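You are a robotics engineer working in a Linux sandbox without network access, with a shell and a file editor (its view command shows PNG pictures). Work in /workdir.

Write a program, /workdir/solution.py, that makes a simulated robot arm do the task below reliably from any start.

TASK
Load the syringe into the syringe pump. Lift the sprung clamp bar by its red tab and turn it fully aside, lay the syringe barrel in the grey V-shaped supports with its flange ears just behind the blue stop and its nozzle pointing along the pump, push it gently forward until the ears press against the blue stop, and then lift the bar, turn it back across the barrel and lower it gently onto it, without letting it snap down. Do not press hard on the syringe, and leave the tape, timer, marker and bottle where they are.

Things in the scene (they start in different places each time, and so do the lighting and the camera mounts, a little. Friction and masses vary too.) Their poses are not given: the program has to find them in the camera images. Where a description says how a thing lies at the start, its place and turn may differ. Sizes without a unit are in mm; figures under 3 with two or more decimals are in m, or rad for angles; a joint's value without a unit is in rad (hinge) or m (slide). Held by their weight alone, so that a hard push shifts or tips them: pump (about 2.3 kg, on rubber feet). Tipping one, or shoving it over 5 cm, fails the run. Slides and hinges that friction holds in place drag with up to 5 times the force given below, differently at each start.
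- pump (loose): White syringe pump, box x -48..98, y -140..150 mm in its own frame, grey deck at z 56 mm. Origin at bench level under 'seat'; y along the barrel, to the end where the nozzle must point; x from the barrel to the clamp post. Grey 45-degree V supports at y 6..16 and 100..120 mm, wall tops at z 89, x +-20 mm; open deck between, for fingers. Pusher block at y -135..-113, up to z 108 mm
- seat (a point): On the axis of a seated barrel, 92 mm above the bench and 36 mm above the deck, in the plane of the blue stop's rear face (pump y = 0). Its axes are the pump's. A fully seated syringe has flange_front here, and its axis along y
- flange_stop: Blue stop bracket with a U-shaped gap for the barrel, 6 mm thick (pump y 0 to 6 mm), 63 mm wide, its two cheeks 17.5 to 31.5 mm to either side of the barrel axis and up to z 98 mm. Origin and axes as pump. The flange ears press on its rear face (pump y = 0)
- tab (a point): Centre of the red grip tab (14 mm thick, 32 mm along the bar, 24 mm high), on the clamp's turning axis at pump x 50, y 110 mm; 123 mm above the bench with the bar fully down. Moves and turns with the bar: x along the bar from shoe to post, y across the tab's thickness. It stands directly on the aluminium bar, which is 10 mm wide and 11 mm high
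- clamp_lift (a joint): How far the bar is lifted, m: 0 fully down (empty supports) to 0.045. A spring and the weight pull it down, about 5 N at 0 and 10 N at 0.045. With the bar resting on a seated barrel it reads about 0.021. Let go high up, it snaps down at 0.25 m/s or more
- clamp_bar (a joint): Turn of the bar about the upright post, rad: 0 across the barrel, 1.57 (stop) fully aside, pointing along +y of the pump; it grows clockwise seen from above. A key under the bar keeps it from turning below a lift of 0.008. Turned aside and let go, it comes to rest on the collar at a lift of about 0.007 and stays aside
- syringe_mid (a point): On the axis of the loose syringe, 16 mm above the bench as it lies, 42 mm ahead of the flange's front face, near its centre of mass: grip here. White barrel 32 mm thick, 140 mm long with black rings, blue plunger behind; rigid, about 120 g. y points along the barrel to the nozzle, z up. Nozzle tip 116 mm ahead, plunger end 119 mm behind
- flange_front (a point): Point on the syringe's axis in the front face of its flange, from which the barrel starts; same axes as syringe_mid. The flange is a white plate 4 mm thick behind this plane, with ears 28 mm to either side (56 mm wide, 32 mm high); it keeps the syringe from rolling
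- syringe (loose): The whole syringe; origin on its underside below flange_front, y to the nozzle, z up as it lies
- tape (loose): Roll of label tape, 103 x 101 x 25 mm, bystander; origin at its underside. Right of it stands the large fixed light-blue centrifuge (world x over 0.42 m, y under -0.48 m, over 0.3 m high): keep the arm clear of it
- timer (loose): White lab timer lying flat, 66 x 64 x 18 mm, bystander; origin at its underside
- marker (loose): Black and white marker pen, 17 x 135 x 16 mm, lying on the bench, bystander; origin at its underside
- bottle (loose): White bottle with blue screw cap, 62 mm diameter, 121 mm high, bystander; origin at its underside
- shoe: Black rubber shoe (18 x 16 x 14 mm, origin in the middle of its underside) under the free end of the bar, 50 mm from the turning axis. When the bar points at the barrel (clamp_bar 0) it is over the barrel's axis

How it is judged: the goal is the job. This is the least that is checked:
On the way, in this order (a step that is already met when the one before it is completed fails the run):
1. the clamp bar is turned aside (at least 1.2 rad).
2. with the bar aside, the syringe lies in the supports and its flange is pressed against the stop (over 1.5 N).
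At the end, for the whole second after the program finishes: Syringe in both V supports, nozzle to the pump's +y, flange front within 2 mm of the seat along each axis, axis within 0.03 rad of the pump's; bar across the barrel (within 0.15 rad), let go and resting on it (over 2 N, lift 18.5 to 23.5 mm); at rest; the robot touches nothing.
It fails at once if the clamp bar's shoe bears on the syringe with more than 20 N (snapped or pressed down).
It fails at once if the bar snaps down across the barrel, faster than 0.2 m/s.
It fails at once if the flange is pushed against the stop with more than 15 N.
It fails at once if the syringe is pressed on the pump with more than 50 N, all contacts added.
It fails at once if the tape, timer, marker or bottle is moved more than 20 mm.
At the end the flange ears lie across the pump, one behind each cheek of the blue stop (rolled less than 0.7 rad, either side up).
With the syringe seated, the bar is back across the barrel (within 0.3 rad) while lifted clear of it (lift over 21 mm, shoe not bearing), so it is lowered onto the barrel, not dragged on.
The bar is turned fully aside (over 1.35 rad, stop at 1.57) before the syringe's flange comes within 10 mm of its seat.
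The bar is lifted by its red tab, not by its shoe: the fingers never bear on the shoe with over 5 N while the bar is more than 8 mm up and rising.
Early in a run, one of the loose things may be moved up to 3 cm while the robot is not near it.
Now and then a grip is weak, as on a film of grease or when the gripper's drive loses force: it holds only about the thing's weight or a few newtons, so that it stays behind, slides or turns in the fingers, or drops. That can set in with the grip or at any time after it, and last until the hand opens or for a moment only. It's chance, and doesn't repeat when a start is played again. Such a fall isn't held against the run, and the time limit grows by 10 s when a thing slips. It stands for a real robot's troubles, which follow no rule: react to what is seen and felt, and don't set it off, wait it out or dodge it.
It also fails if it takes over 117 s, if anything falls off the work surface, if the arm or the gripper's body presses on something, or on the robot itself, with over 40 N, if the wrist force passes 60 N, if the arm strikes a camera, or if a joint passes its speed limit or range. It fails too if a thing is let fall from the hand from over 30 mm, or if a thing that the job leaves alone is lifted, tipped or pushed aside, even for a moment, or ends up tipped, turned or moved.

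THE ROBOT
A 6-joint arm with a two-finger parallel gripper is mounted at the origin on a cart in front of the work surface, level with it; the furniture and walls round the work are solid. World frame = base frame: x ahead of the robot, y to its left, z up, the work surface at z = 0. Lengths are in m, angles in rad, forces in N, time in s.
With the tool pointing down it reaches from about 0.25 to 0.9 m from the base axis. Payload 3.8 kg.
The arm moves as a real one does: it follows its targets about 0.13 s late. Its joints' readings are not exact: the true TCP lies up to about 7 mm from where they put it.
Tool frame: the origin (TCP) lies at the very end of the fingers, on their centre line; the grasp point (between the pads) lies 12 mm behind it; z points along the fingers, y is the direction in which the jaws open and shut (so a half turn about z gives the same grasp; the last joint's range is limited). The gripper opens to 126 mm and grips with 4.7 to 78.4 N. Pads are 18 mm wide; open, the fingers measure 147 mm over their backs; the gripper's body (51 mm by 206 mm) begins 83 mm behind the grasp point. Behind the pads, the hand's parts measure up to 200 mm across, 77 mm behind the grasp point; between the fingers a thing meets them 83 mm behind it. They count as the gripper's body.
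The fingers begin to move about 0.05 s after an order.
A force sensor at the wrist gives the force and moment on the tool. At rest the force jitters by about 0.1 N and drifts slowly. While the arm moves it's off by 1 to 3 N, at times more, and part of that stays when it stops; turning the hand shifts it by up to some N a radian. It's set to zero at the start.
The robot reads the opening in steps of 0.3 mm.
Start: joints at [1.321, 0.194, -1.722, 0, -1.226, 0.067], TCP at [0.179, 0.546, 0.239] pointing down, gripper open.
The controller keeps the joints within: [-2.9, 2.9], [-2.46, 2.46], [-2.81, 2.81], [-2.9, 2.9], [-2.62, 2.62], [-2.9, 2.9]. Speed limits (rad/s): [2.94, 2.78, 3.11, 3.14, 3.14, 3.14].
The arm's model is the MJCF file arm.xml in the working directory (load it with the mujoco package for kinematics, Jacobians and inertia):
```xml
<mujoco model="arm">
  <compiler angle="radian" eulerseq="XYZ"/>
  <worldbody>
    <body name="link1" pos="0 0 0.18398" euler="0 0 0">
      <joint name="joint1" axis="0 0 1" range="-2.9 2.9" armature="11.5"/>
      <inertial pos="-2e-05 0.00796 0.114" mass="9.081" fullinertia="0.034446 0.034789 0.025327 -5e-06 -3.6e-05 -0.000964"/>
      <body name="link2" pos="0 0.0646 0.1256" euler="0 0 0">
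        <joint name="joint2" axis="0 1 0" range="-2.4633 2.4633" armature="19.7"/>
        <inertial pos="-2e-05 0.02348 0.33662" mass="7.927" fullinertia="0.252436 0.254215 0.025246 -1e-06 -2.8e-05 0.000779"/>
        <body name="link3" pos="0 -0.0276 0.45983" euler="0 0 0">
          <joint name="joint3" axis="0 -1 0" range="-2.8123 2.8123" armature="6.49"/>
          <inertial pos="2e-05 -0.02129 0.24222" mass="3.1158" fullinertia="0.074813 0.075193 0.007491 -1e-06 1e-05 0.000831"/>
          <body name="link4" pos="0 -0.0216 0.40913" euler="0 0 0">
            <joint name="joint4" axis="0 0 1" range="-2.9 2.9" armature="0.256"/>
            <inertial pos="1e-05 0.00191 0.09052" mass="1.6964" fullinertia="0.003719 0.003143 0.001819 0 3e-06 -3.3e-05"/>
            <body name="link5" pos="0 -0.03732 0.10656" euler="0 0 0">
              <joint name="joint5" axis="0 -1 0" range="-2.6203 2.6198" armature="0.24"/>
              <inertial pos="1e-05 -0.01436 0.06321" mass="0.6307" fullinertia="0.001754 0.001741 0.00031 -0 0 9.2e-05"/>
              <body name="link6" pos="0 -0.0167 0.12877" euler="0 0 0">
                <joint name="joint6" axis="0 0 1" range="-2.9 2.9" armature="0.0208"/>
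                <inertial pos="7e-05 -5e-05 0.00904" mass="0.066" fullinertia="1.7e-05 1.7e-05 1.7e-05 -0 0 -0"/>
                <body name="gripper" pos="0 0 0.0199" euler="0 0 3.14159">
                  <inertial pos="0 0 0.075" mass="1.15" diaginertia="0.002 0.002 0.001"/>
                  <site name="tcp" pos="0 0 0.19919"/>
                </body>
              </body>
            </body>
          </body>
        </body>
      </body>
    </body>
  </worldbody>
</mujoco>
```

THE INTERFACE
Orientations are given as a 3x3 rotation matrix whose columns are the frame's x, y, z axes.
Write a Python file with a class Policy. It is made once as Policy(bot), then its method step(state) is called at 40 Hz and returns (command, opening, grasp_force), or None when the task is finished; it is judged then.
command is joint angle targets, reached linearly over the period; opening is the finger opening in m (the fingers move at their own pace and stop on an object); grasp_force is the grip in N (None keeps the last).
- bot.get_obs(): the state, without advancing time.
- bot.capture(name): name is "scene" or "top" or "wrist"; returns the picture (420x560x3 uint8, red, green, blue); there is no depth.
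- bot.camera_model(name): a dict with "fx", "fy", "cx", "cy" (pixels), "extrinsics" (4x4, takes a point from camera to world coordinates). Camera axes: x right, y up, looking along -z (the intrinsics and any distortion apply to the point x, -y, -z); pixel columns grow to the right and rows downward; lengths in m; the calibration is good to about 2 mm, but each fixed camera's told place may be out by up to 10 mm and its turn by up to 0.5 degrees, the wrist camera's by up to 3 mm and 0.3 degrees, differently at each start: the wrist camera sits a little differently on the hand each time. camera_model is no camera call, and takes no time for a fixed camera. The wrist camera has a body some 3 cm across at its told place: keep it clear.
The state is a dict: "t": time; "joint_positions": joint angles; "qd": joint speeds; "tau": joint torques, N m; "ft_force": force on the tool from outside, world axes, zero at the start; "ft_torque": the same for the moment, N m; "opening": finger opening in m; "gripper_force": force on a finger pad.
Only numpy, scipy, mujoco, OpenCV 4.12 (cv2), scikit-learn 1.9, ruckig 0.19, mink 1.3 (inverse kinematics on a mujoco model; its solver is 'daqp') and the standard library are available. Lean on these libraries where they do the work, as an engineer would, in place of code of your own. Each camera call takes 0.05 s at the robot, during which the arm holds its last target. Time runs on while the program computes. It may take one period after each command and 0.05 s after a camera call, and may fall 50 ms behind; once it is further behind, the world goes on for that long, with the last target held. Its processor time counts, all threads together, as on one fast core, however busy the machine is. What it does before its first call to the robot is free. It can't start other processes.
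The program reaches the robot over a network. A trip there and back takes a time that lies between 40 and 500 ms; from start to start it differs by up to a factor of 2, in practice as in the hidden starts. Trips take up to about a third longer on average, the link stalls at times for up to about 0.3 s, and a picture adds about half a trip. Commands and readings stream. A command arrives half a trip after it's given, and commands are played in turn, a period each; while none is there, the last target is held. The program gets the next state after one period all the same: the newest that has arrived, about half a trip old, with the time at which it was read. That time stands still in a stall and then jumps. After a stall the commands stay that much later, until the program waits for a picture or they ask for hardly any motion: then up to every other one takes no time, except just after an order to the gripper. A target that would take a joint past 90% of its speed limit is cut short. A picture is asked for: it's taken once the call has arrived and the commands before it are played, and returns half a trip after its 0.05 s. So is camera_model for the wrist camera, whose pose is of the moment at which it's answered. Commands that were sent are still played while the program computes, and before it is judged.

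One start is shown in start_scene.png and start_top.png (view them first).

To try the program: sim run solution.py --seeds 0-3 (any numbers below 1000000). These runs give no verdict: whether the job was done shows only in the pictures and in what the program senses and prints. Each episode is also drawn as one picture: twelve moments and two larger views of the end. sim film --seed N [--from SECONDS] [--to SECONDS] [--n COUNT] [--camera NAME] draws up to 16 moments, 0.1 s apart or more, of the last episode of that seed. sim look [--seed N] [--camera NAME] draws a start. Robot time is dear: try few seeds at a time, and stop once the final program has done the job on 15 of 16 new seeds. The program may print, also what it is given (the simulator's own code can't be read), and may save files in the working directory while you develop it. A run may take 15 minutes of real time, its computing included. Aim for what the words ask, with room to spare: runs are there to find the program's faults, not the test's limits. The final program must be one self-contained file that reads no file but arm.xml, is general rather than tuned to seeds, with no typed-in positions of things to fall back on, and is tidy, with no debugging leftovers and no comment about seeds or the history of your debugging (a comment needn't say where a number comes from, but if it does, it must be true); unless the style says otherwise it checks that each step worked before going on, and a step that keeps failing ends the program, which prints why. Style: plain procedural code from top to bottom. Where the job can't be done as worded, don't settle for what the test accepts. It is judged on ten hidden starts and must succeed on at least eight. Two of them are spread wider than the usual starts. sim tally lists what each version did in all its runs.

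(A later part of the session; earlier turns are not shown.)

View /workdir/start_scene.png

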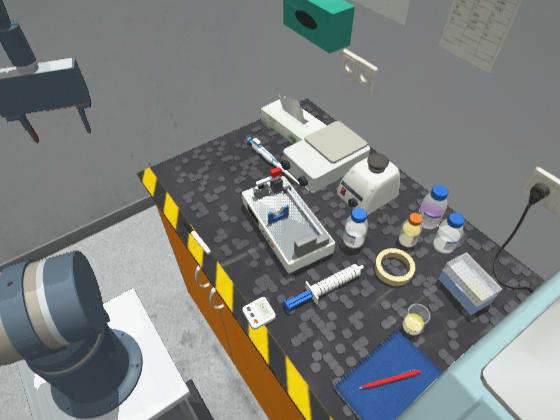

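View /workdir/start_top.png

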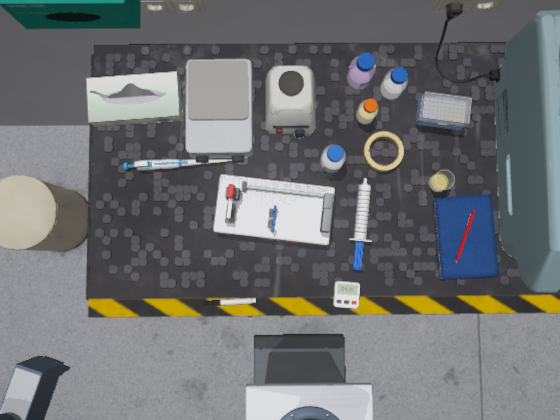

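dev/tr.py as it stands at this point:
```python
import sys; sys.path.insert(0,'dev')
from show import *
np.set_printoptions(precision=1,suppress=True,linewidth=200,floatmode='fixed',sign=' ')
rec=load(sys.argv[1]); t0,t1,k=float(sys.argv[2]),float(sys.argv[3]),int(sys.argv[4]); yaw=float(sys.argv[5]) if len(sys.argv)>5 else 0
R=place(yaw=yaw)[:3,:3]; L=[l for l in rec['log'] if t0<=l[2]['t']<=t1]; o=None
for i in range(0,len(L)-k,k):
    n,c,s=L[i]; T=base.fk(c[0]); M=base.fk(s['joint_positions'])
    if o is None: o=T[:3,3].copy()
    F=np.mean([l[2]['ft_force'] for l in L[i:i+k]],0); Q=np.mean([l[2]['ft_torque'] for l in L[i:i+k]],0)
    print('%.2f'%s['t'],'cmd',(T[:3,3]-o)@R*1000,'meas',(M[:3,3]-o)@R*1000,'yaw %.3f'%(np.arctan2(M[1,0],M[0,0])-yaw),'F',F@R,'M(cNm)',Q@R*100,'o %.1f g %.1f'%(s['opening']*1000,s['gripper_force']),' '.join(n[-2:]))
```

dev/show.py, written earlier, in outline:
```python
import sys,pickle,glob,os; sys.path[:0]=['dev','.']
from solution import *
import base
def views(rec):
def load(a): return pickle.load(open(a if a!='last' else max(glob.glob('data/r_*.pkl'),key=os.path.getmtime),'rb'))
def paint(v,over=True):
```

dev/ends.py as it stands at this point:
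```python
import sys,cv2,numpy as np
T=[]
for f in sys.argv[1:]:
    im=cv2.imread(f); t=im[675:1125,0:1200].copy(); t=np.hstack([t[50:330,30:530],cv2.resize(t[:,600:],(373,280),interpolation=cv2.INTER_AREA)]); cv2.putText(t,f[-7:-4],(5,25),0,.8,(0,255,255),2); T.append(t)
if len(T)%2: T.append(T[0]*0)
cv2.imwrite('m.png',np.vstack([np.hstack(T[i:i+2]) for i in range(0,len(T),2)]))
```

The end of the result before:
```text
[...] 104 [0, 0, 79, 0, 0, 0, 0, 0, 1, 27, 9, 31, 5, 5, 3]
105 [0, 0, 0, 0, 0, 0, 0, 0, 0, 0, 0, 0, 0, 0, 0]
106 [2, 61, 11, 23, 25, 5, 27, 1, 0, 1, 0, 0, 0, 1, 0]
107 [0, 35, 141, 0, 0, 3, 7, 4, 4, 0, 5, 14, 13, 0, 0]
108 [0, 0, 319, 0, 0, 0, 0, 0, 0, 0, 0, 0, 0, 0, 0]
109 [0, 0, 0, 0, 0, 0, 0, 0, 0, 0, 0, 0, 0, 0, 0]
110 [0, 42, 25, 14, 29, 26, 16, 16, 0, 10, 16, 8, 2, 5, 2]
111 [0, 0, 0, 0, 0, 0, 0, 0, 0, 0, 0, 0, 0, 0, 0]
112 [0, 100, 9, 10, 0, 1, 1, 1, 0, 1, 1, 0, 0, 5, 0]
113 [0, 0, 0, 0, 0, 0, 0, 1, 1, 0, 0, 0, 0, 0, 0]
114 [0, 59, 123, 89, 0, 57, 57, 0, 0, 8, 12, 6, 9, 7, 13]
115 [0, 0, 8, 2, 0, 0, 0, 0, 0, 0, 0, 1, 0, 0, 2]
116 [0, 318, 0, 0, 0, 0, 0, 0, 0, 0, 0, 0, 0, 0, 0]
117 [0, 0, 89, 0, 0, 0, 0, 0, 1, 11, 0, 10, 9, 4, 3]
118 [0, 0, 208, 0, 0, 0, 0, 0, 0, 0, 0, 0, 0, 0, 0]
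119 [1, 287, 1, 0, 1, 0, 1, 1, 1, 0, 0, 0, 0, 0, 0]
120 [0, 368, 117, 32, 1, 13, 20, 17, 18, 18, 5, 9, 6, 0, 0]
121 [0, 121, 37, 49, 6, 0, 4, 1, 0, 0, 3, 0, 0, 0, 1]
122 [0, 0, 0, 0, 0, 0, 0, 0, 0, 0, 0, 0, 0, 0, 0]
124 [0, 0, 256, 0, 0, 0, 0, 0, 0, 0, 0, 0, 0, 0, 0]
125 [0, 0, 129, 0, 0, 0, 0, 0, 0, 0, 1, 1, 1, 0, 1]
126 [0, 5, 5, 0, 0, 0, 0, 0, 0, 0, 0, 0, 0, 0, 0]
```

```bash
cd /workdir && python dev/tr.py data/r_2253926.pkl 4.6 8.3 5 | cut -c1-170; cat > dev/look2.py <<'EOF'
import sys; sys.path.insert(0,'dev')
from show import *
ims=[]
for f in sys.argv[1:]:
  for v in views(load(f)):
    if v.hand is None or not .034<v.opening<.038 or v.hand[2,3]>.145: continue
    exp=v.hand@place(z=TAB_DEPTH)
    d=lambda px,s: silhouette_distance(v,px,exp@place(*s),TAB)+EDGE_INSET
    red=clear_of_hand(v,v.red_outline); red=red[d(red,np.zeros(3))<50]
    s,(c,)=fit(np.zeros(3),(.005,.005,.003),[(red,d)],(25,12,5,2))
    # pretend shifts must be refused
    bad=[(x,y) for x in range(-30,31,5) for y in range(-30,31,5) if 7<np.hypot(x,y)<=30 and (lambda q:q is not None and norm(q[:2])<.004)(tab_shift(v,exp@place(x/1e3,y/1e3),(.005,.005,.003)))]
    print(f[-11:],'%.1f'%v.t,'shift',s*1000,c,len(red),'%.2f'%(c/len(red)),'passed wrongly',bad); ims.append(paint(v))
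sheet(ims[:9])
EOF
python dev/look2.py data/r_2253926.pkl
```

View /workdir/m.png

```text
4.61 cmd [ 0.0  0.0  0.0] meas [-0.1 -0.1 10.0] yaw -0.116 F [ 0.8 -0.5 -0.2] M(cNm) [ 0.9  0.4  1.3] o 36.0 g 0.0 move:558 command:518
4.72 cmd [ 0.0  0.0 -3.7] meas [-0.0  0.0 10.5] yaw -0.116 F [ 0.7 -0.5 -0.1] M(cNm) [ 0.9  0.5  1.0] o 36.0 g 0.0 move:558 command:518
4.86 cmd [ 0.0  0.0 -4.1] meas [ 0.9  0.5  9.9] yaw -0.117 F [ 0.8 -0.5  0.3] M(cNm) [ 1.5 -1.7  0.8] o 36.0 g 0.0 move:558 command:518
4.98 cmd [ 0.0  0.0 -4.7] meas [ 1.0  0.7  4.6] yaw -0.116 F [ 0.3 -0.5 -0.6] M(cNm) [ 0.5  1.3  0.9] o 36.0 g 0.0 move:558 command:518
5.10 cmd [ 0.0  0.0 -5.3] meas [-0.1 -0.0 -0.8] yaw -0.116 F [ 0.4 -0.7 -0.6] M(cNm) [ 0.7  0.2  1.0] o 36.0 g 0.0 move:558 command:518
5.23 cmd [ 0.0  0.0 -6.0] meas [ 0.1  0.1 -3.1] yaw -0.116 F [ 0.4 -0.4 -0.3] M(cNm) [ 0.4 -0.6  1.1] o 36.0 g 0.0 move:558 command:518
5.36 cmd [ 0.0  0.0 -6.6] meas [ 0.4  0.3 -4.0] yaw -0.116 F [ 0.6 -0.3 -0.2] M(cNm) [ 0.4  0.2  1.2] o 36.0 g 0.0 move:558 command:518
5.48 cmd [ 0.0  0.0 -7.2] meas [ 0.0  0.0 -5.2] yaw -0.117 F [ 0.5 -0.4  0.2] M(cNm) [ 0.9  1.5  1.5] o 36.0 g 0.0 move:558 command:518
5.61 cmd [ 0.0  0.0 -7.8] meas [-0.1 -0.0 -6.1] yaw -0.116 F [-0.7 -0.9  5.2] M(cNm) [  2.1  20.3   2.3] o 36.0 g 1.7 move:558 command:518
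5.73 cmd [ 0.0  0.0 -6.6] meas [ 0.0  0.1 -6.2] yaw -0.116 F [-2.0 -1.3  8.4] M(cNm) [-3.9 44.3  4.9] o 36.0 g 3.6 move:558 command:518
5.86 cmd [-0.0 -0.0  2.8] meas [ 0.1  0.1 -6.3] yaw -0.116 F [-2.9 -1.7 11.4] M(cNm) [-7.2 62.8  6.2] o 36.0 g 5.3 move:558 command:518
5.98 cmd [  0.0   0.0  10.7] meas [ 0.2  0.2 -6.3] yaw -0.116 F [-3.1 -1.8 11.9] M(cNm) [-7.4 64.9  7.0] o 36.0 g 6.0 move:558 command:518
6.11 cmd [  0.0   0.0  11.3] meas [ 0.1  0.1 -6.3] yaw -0.116 F [ 0.6  0.0  4.8] M(cNm) [17.4 -2.8  1.0] o 36.0 g 5.8 move:558 command:518
6.23 cmd [-0.0 -0.0 15.6] meas [-2.7 -1.6 -4.0] yaw -0.116 F [ 0.5 -0.6 -0.4] M(cNm) [ 0.3  2.2  0.8] o 36.0 g 0.0 move:558 command:518
6.36 cmd [-0.0 -0.0 27.0] meas [-1.8 -1.1  3.6] yaw -0.116 F [ 0.7 -0.3 -0.1] M(cNm) [ 2.1 -2.2  1.0] o 36.0 g 0.0 move:558 command:518
6.48 cmd [  0.0   0.0  32.4] meas [-0.7 -0.4  9.4] yaw -0.116 F [ 0.4 -0.4 -0.8] M(cNm) [ 1.1 -1.0 -0.0] o 36.0 g 0.0 move:558 command:518
6.61 cmd [-0.4 -0.6 32.5] meas [-1.1 -0.6 17.7] yaw -0.117 F [ 1.0 -0.5 -0.2] M(cNm) [ 0.8  1.2  1.1] o 36.0 g 0.0 move:558 command:518
6.73 cmd [ -6.4 -10.1  32.5] meas [  0.5   0.3  29.6] yaw -0.116 F [ 0.4 -0.7  0.2] M(cNm) [ 2.1 -0.9  0.5] o 36.0 g 0.0 move:558 command:518
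6.86 cmd [-22.2 -35.0  32.5] meas [  0.9   0.6  33.7] yaw -0.116 F [ 0.8 -0.5 -0.8] M(cNm) [ 2.9 -2.6  1.6] o 45.0 g 0.0 move:558 command:518
6.98 cmd [-44.3 -69.8  32.5] meas [-0.6 -0.3 35.0] yaw -0.116 F [ 1.0  1.2 -0.0] M(cNm) [11.8 -7.0  0.8] o 71.2 g 0.0 move:558 command:518
7.11 cmd [-63.2 -99.7  32.5] meas [-13.1 -13.5  33.9] yaw -0.110 F [ 0.4  1.2 -0.6] M(cNm) [10.5 -4.4  1.1] o 99.5 g 0.0 move:558 command:518
7.23 cmd [ -72.8 -114.7   32.5] meas [-32.4 -42.7  33.3] yaw -0.109 F [-0.2  0.1 -0.5] M(cNm) [ 1.4  0.2  0.7] o 122.6 g 0.0 move:558 command:518
7.36 cmd [ -74.3 -117.1   32.5] meas [-54.3 -77.1  34.0] yaw -0.111 F [ 0.5 -0.1 -1.0] M(cNm) [-8.3  5.3  1.3] o 125.7 g 0.0 move:558 command:518
7.48 cmd [ -74.3 -117.1   32.5] meas [ -70.2 -102.6   34.9] yaw -0.114 F [-0.2 -1.1  0.0] M(cNm) [-8.9  7.3  1.0] o 126.0 g 0.0 wrist_view:616 hold:525
7.61 cmd [ -74.3 -117.1   32.5] meas [ -75.1 -112.9   35.3] yaw -0.115 F [ 0.3 -0.8 -0.3] M(cNm) [-2.9  1.6  1.2] o 126.0 g 0.0 wrist_view:616 hold:525
7.73 cmd [ -74.3 -117.1   32.5] meas [ -74.0 -114.6   34.9] yaw -0.115 F [ 0.7 -0.3 -0.4] M(cNm) [ 0.5 -0.3  0.7] o 126.0 g 0.0 wrist_view:616 hold:525
2253926.pkl 13.8 shift [ 1.2987 -0.0544  1.7611] 174 174 1.00 passed wrongly []
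2253926.pkl 65.9 shift [0.8546 0.732  2.1659] 176 176 1.00 passed wrongly []
```

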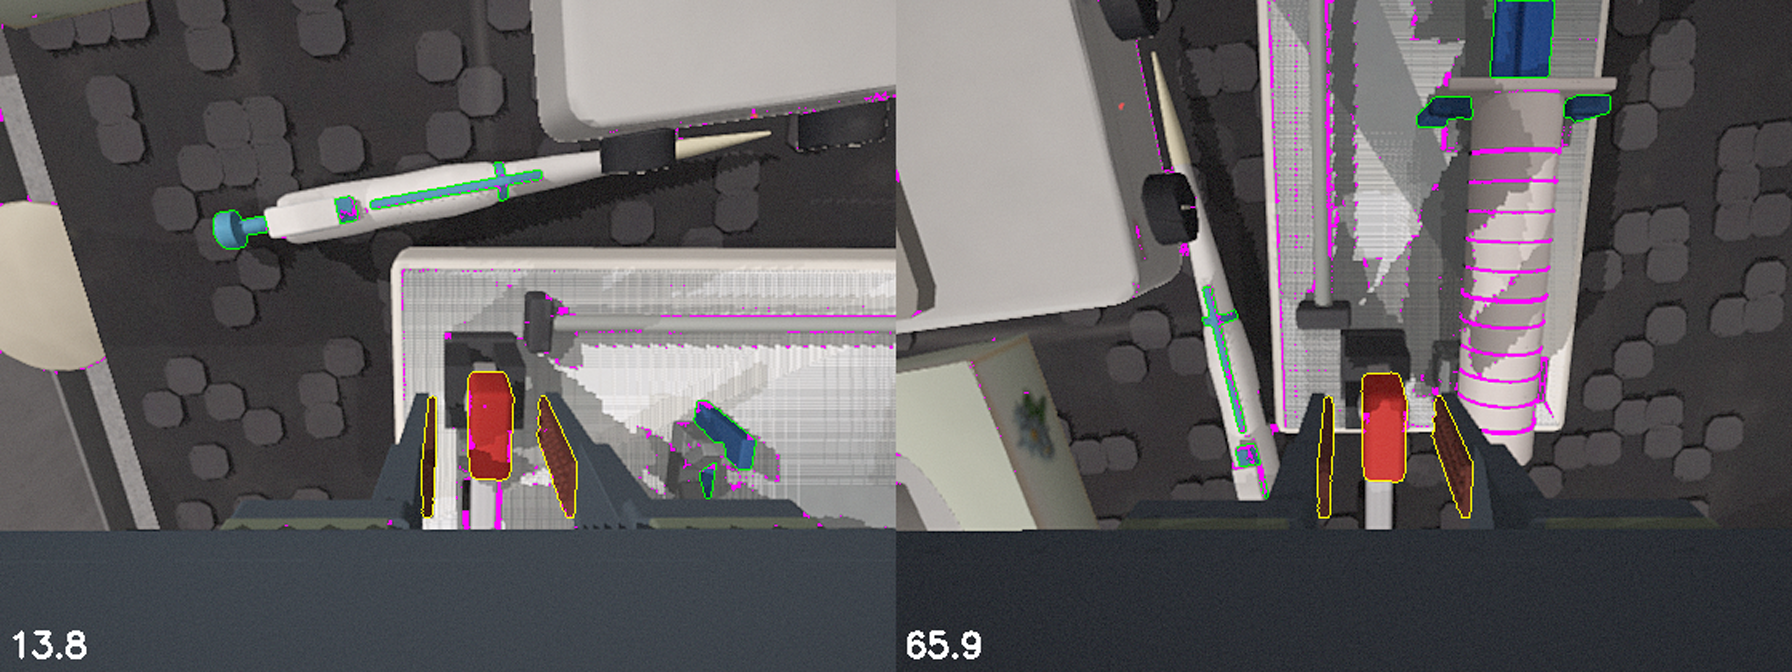

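```bash
cd /workdir && awk 'length>120' solution.py; md5sum solution.py; sim run solution.py --seeds 127-131 2>&1 | tail -60; python dev/ends.py pics/film_59_1*.png
```

View /workdir/m.png

```text
4b7925e669008d5a6f93583782e023b2  solution.py
seed 127: ran (74.39 s, 1.02 s of it while the program computed)
  peaks (forces smoothed over 0.04 s; joint_speed as a share of its limit): {'wrist_N': 11.45, 'joint_speed': 0.65}
  printed:
      2.8 s  find pump: done
     20.3 s  open bar: done
     43.5 s  load syringe: done
     55.6 s  press home: done
     72.9 s  close bar: done
    The syringe is loaded and clamped.
seed 128: ran (78.89 s, 1.01 s of it while the program computed)
  peaks (forces smoothed over 0.04 s; joint_speed as a share of its limit): {'wrist_N': 11.95, 'joint_speed': 0.63}
  printed:
      2.8 s  find pump: done
     21.4 s  open bar: done
     46.0 s  load syringe: done
     59.0 s  press home: done
     77.4 s  close bar: done
    The syringe is loaded and clamped.
seed 129: ran (78.33 s, 1.14 s of it while the program computed)
  peaks (forces smoothed over 0.04 s; joint_speed as a share of its limit): {'wrist_N': 12.05, 'joint_speed': 0.38}
  printed:
      3.0 s  find pump: done
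     22.5 s  open bar: done
     45.4 s  load syringe: done
     57.4 s  press home: done
     76.8 s  close bar: done
    The syringe is loaded and clamped.
seed 130: ran (75.43 s, 1.15 s of it while the program computed)
  peaks (forces smoothed over 0.04 s; joint_speed as a share of its limit): {'wrist_N': 11.95, 'joint_speed': 0.58}
  printed:
      2.8 s  find pump: done
     19.9 s  open bar: done
     43.3 s  load syringe: done
     55.2 s  press home: done
     73.9 s  close bar: done
    The syringe is loaded and clamped.
seed 131: ran (78.62 s, 1.02 s of it while the program computed)
  peaks (forces smoothed over 0.04 s; joint_speed as a share of its limit): {'wrist_N': 10.9, 'joint_speed': 0.4}
  printed:
      3.0 s  find pump: done
     21.4 s  open bar: done
     44.1 s  load syringe: done
     57.3 s  press home: done
     77.1 s  close bar: done
    The syringe is loaded and clamped.
seed 127 drawn, picture: /workdir/pics/film_63_127.png
seed 128 drawn, picture: /workdir/pics/film_63_128.png
seed 129 drawn, picture: /workdir/pics/film_63_129.png
seed 130 drawn, picture: /workdir/pics/film_63_130.png
seed 131 drawn, picture: /workdir/pics/film_63_131.png
5 run
[ WARN:0@0.004] global loadsave.cpp:275 findDecoder imread_('pics/film_59_1*.png'): can't open/read file: check file path/integrity
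Traceback (most recent call last):
  File "/workdir/dev/ends.py", line 4, in <module>
    im=cv2.imread(f); t=im[675:1125,0:1200].copy(); t=np.hstack([t[50:330,30:530],cv2.resize(t[:,600:],(373,280),interpolation=cv2.INTER_AREA)]); cv2.putText(t,f[-7:-4],(5,25),0,.8,(0,255,255),2); T.append(t)
                        ~~^^^^^^^^^^^^^^^^^
TypeError: 'NoneType' object is not subscriptable
```

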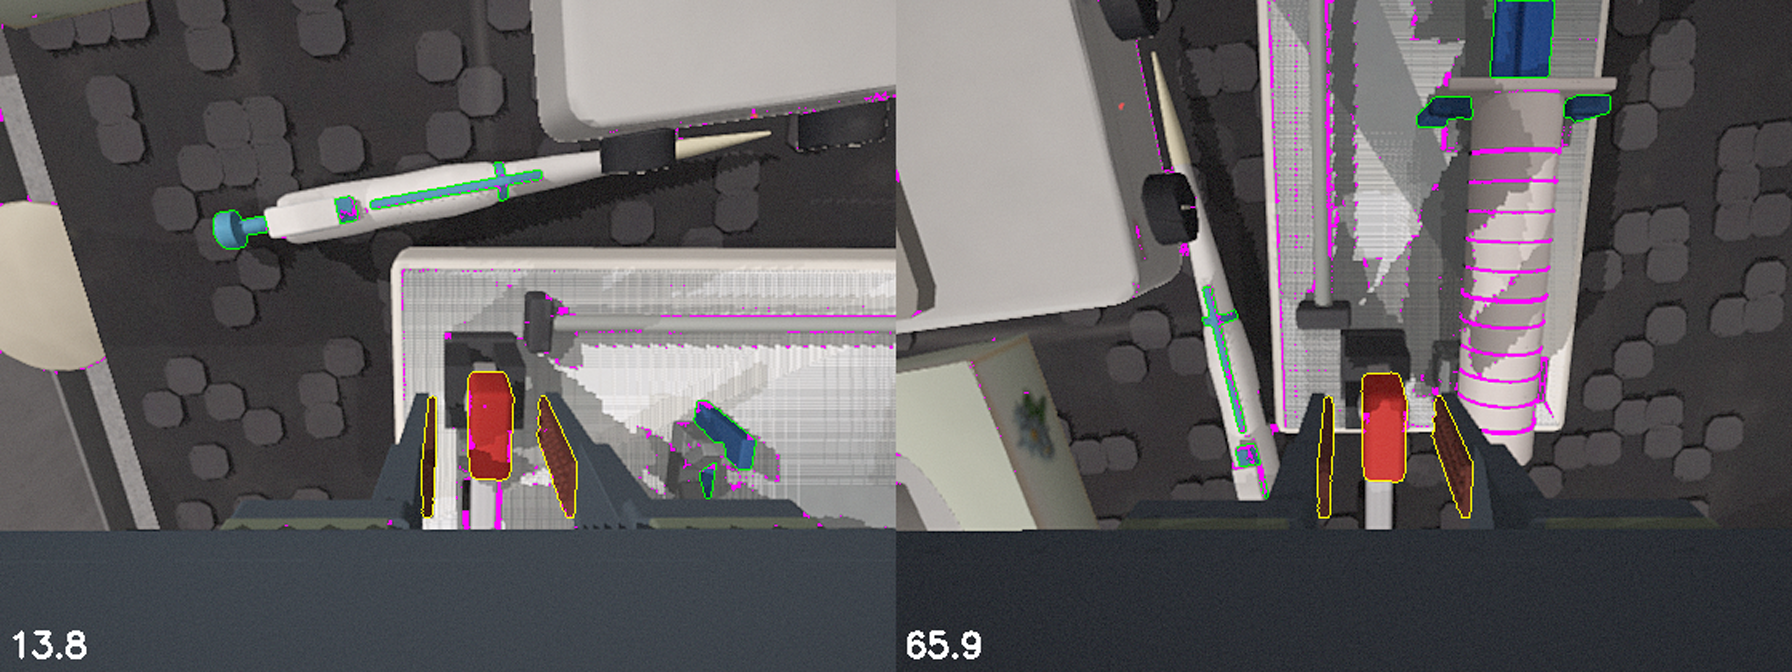

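```bash
cd /workdir && sim run solution.py --seeds 132-136 2>&1 | tail -60; python dev/ends.py pics/film_*_12[7-9].png pics/film_*_13[0-6].png
```

View /workdir/m.png

```text
seed 132: ran (77.0 s, 1.07 s of it while the program computed)
  peaks (forces smoothed over 0.04 s; joint_speed as a share of its limit): {'wrist_N': 11.35, 'joint_speed': 0.73}
  printed:
      2.7 s  find pump: done
     21.2 s  open bar: done
     44.5 s  load syringe: done
     56.9 s  press home: done
     75.5 s  close bar: done
    The syringe is loaded and clamped.
seed 133: ran (81.28 s, 1.24 s of it while the program computed)
  peaks (forces smoothed over 0.04 s; joint_speed as a share of its limit): {'wrist_N': 10.88, 'joint_speed': 0.65}
  printed:
      3.0 s  find pump: done
      6.9 s  open bar: the tab is no longer where it was seen
     25.2 s  open bar: done
     47.0 s  load syringe: done
     60.2 s  press home: done
     79.8 s  close bar: done
    The syringe is loaded and clamped.
seed 134: ran (73.58 s, 1.04 s of it while the program computed)
  peaks (forces smoothed over 0.04 s; joint_speed as a share of its limit): {'wrist_N': 10.87, 'joint_speed': 0.73}
  printed:
      2.7 s  find pump: done
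     19.5 s  open bar: done
     41.5 s  load syringe: done
     54.3 s  press home: done
     72.1 s  close bar: done
    The syringe is loaded and clamped.
seed 135: ran (77.97 s, 1.07 s of it while the program computed)
  peaks (forces smoothed over 0.04 s; joint_speed as a share of its limit): {'wrist_N': 11.52, 'joint_speed': 0.37}
  printed:
      3.0 s  find pump: done
     22.0 s  open bar: done
     45.0 s  load syringe: done
     57.3 s  press home: done
     76.5 s  close bar: done
    The syringe is loaded and clamped.
seed 136: ran (73.14 s, 1.04 s of it while the program computed)
  peaks (forces smoothed over 0.04 s; joint_speed as a share of its limit): {'wrist_N': 11.81, 'joint_speed': 0.67}
  printed:
      2.7 s  find pump: done
     19.7 s  open bar: done
     41.8 s  load syringe: done
     53.9 s  press home: done
     71.7 s  close bar: done
    The syringe is loaded and clamped.
seed 132 drawn, picture: /workdir/pics/film_68_132.png
seed 133 drawn, picture: /workdir/pics/film_68_133.png
seed 134 drawn, picture: /workdir/pics/film_68_134.png
seed 135 drawn, picture: /workdir/pics/film_68_135.png
seed 136 drawn, picture: /workdir/pics/film_68_136.png
5 run
```

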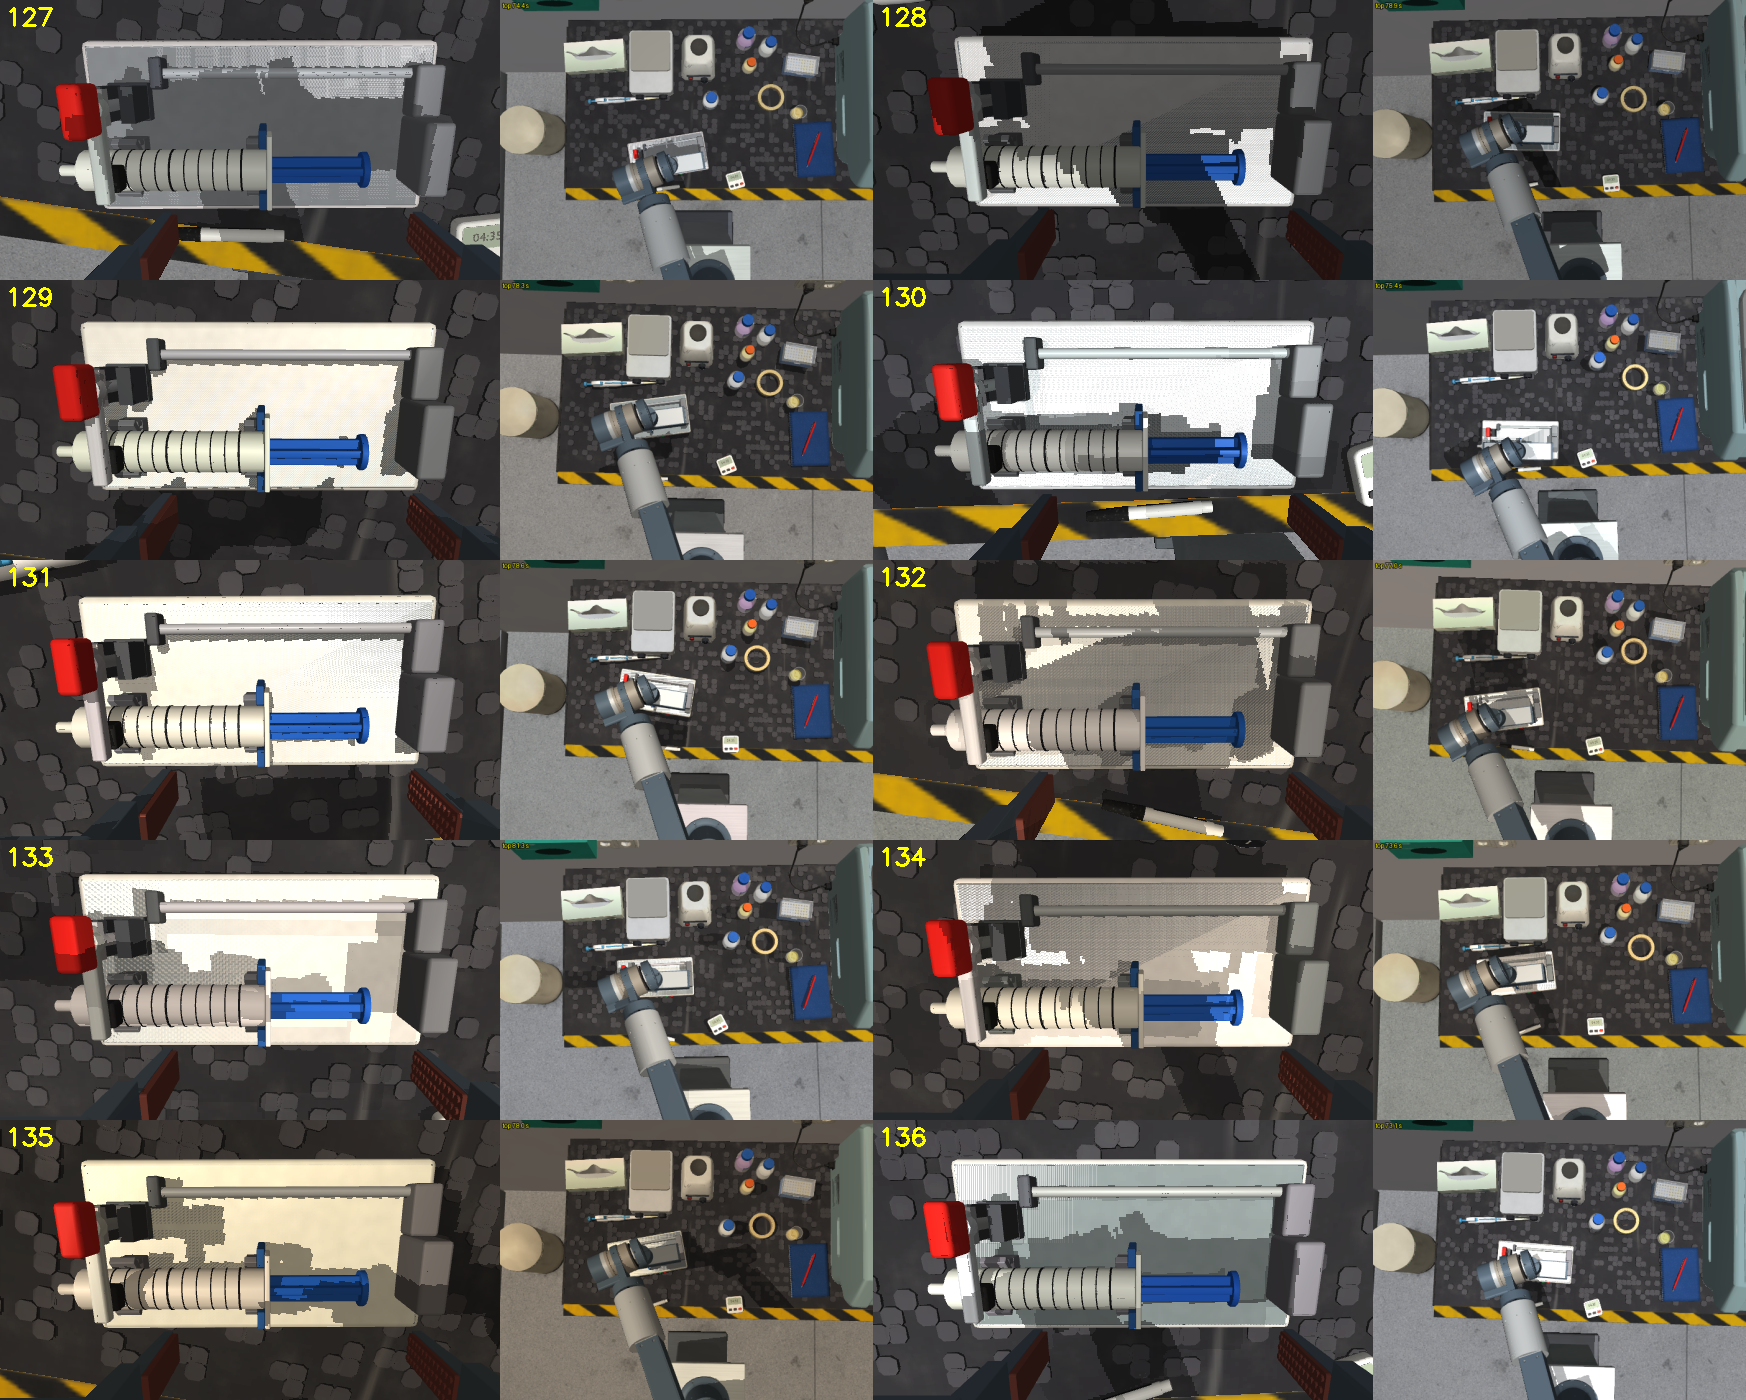

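```bash
cd /workdir && sim run solution.py --seeds 137-142 2>&1 | tail -70; python dev/ends.py pics/film_*_13[7-9].png pics/film_*_14[0-2].png
```

View /workdir/m.png

```text
seed 137: ran (76.52 s, 1.07 s of it while the program computed)
  peaks (forces smoothed over 0.04 s; joint_speed as a share of its limit): {'wrist_N': 11.14, 'joint_speed': 0.4}
  printed:
      2.9 s  find pump: done
     20.7 s  open bar: done
     42.3 s  load syringe: done
     55.3 s  press home: done
     75.0 s  close bar: done
    The syringe is loaded and clamped.
seed 138: ran (73.69 s, 1.12 s of it while the program computed)
  peaks (forces smoothed over 0.04 s; joint_speed as a share of its limit): {'wrist_N': 11.6, 'joint_speed': 0.66}
  printed:
      2.7 s  find pump: done
     19.7 s  open bar: done
     42.3 s  load syringe: done
     54.6 s  press home: done
     72.2 s  close bar: done
    The syringe is loaded and clamped.
seed 139: ran (74.25 s, 1.12 s of it while the program computed)
  peaks (forces smoothed over 0.04 s; joint_speed as a share of its limit): {'wrist_N': 11.49, 'joint_speed': 0.61}
  printed:
      3.0 s  find pump: done
     20.1 s  open bar: done
     42.9 s  load syringe: done
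     54.7 s  press home: done
     72.8 s  close bar: done
    The syringe is loaded and clamped.
seed 140: ran (81.88 s, 1.23 s of it while the program computed)
  peaks (forces smoothed over 0.04 s; joint_speed as a share of its limit): {'wrist_N': 11.16, 'joint_speed': 0.65}
  printed:
      2.7 s  find pump: done
      6.4 s  open bar: the tab is no longer where it was seen
     23.7 s  open bar: done
     49.4 s  load syringe: done
     61.3 s  press home: done
     80.4 s  close bar: done
    The syringe is loaded and clamped.
seed 141: ran (72.26 s, 1.06 s of it while the program computed)
  peaks (forces smoothed over 0.04 s; joint_speed as a share of its limit): {'wrist_N': 11.46, 'joint_speed': 0.73}
  printed:
      3.0 s  find pump: done
     19.9 s  open bar: done
     41.0 s  load syringe: done
     52.6 s  press home: done
     70.8 s  close bar: done
    The syringe is loaded and clamped.
seed 142: ran (77.76 s, 1.01 s of it while the program computed)
  peaks (forces smoothed over 0.04 s; joint_speed as a share of its limit): {'wrist_N': 11.62, 'joint_speed': 0.37}
  printed:
      3.1 s  find pump: done
     22.1 s  open bar: done
     44.9 s  load syringe: done
     56.9 s  press home: done
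     76.2 s  close bar: done
    The syringe is loaded and clamped.
seed 137 drawn, picture: /workdir/pics/film_74_137.png
seed 138 drawn, picture: /workdir/pics/film_74_138.png
seed 139 drawn, picture: /workdir/pics/film_74_139.png
seed 140 drawn, picture: /workdir/pics/film_74_140.png
seed 141 drawn, picture: /workdir/pics/film_74_141.png
seed 142 drawn, picture: /workdir/pics/film_74_142.png
6 run
```

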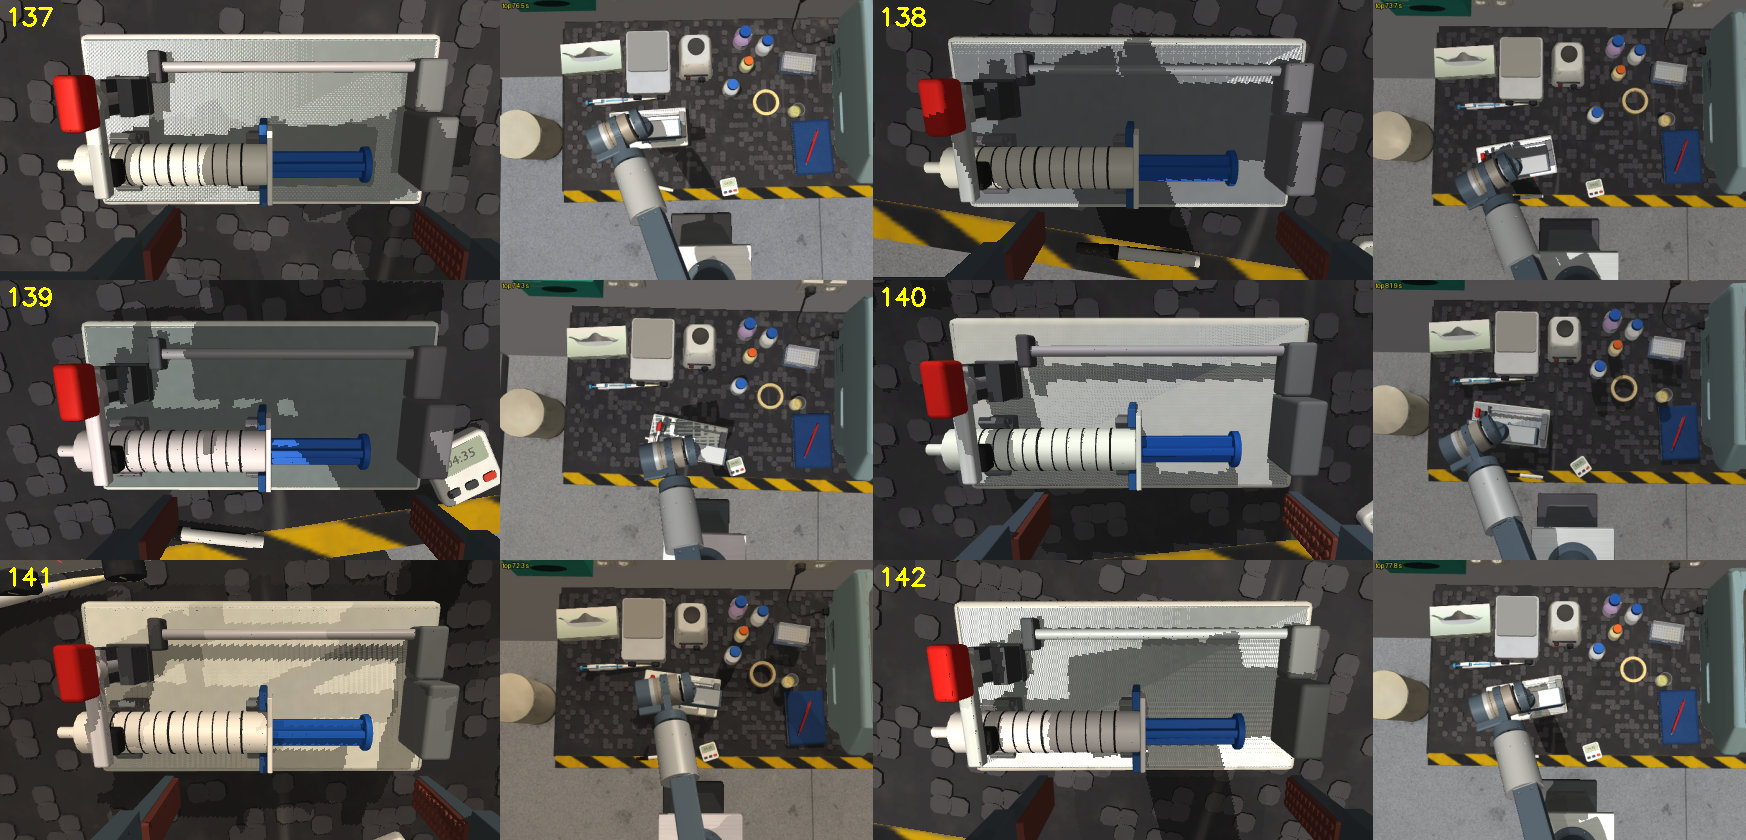

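```bash
cd /workdir && md5sum solution.py; grep -n -i -E "seed|DEV|debug|pickle|open\(" solution.py; sim tally | cut -c1-220 | tail -80
```

```text
4b7925e669008d5a6f93583782e023b2  solution.py
231:def search(view, seeds, anchor, probes):
232:    """Coarse search for a level thing, at any yaw, whose point `anchor` lies on one of the seed pixels.
238:    spots = back_project(view, clear_of_hand(view, np.argwhere(seeds)[:, ::-1]), anchor[2])
versions 1-13: 21 runs
version 14, dev/t_a.py: 1 runs, on seeds 22; peak wrist force 10 N, highest fall 0 mm, largest shift of a thing to be left alone 0 mm
version 15, dev/t_b.py: 1 runs, on seeds 4; peak wrist force 29 N, highest fall 62 mm, largest shift of a thing to be left alone 0 mm
version 16, dev/t_a.py: 1 runs, on seeds 4; peak wrist force 62 N, highest fall 5 mm, largest shift of a thing to be left alone 1 mm
version 17, dev/t_a.py: 1 runs, on seeds 4; peak wrist force 12 N, highest fall 24 mm, largest shift of a thing to be left alone 0 mm
version 18, dev/t_c.py: 1 runs, on seeds 5; peak wrist force 12 N, highest fall 6 mm, largest shift of a thing to be left alone 0 mm
version 19, solution.py: 11 runs, on seeds 100-110; peak wrist force 44 N, highest fall 794 mm, largest shift of a thing to be left alone 945 mm
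version 20, dev/t.py: 1 runs, on seeds 110; peak wrist force 2 N, highest fall 0 mm, largest shift of a thing to be left alone 0 mm
version 21, solution.py: 6 runs, on seeds 110-115; peak wrist force 62 N, highest fall 0 mm, largest shift of a thing to be left alone 0 mm
version 22, solution.py: 12 runs, on seeds 115-126; peak wrist force 60 N, highest fall 0 mm, largest shift of a thing to be left alone 0 mm
version 23, dev/t.py: 1 runs, on seeds 119; peak wrist force 11 N, highest fall 0 mm, largest shift of a thing to be left alone 0 mm
version 24, dev/t.py: 1 runs, on seeds 123; peak wrist force 12 N, highest fall 0 mm, largest shift of a thing to be left alone 0 mm
version 25, solution.py as it stands: 16 runs, on seeds 127-142; peak wrist force 12 N, highest fall 0 mm, largest shift of a thing to be left alone 0 mm
```

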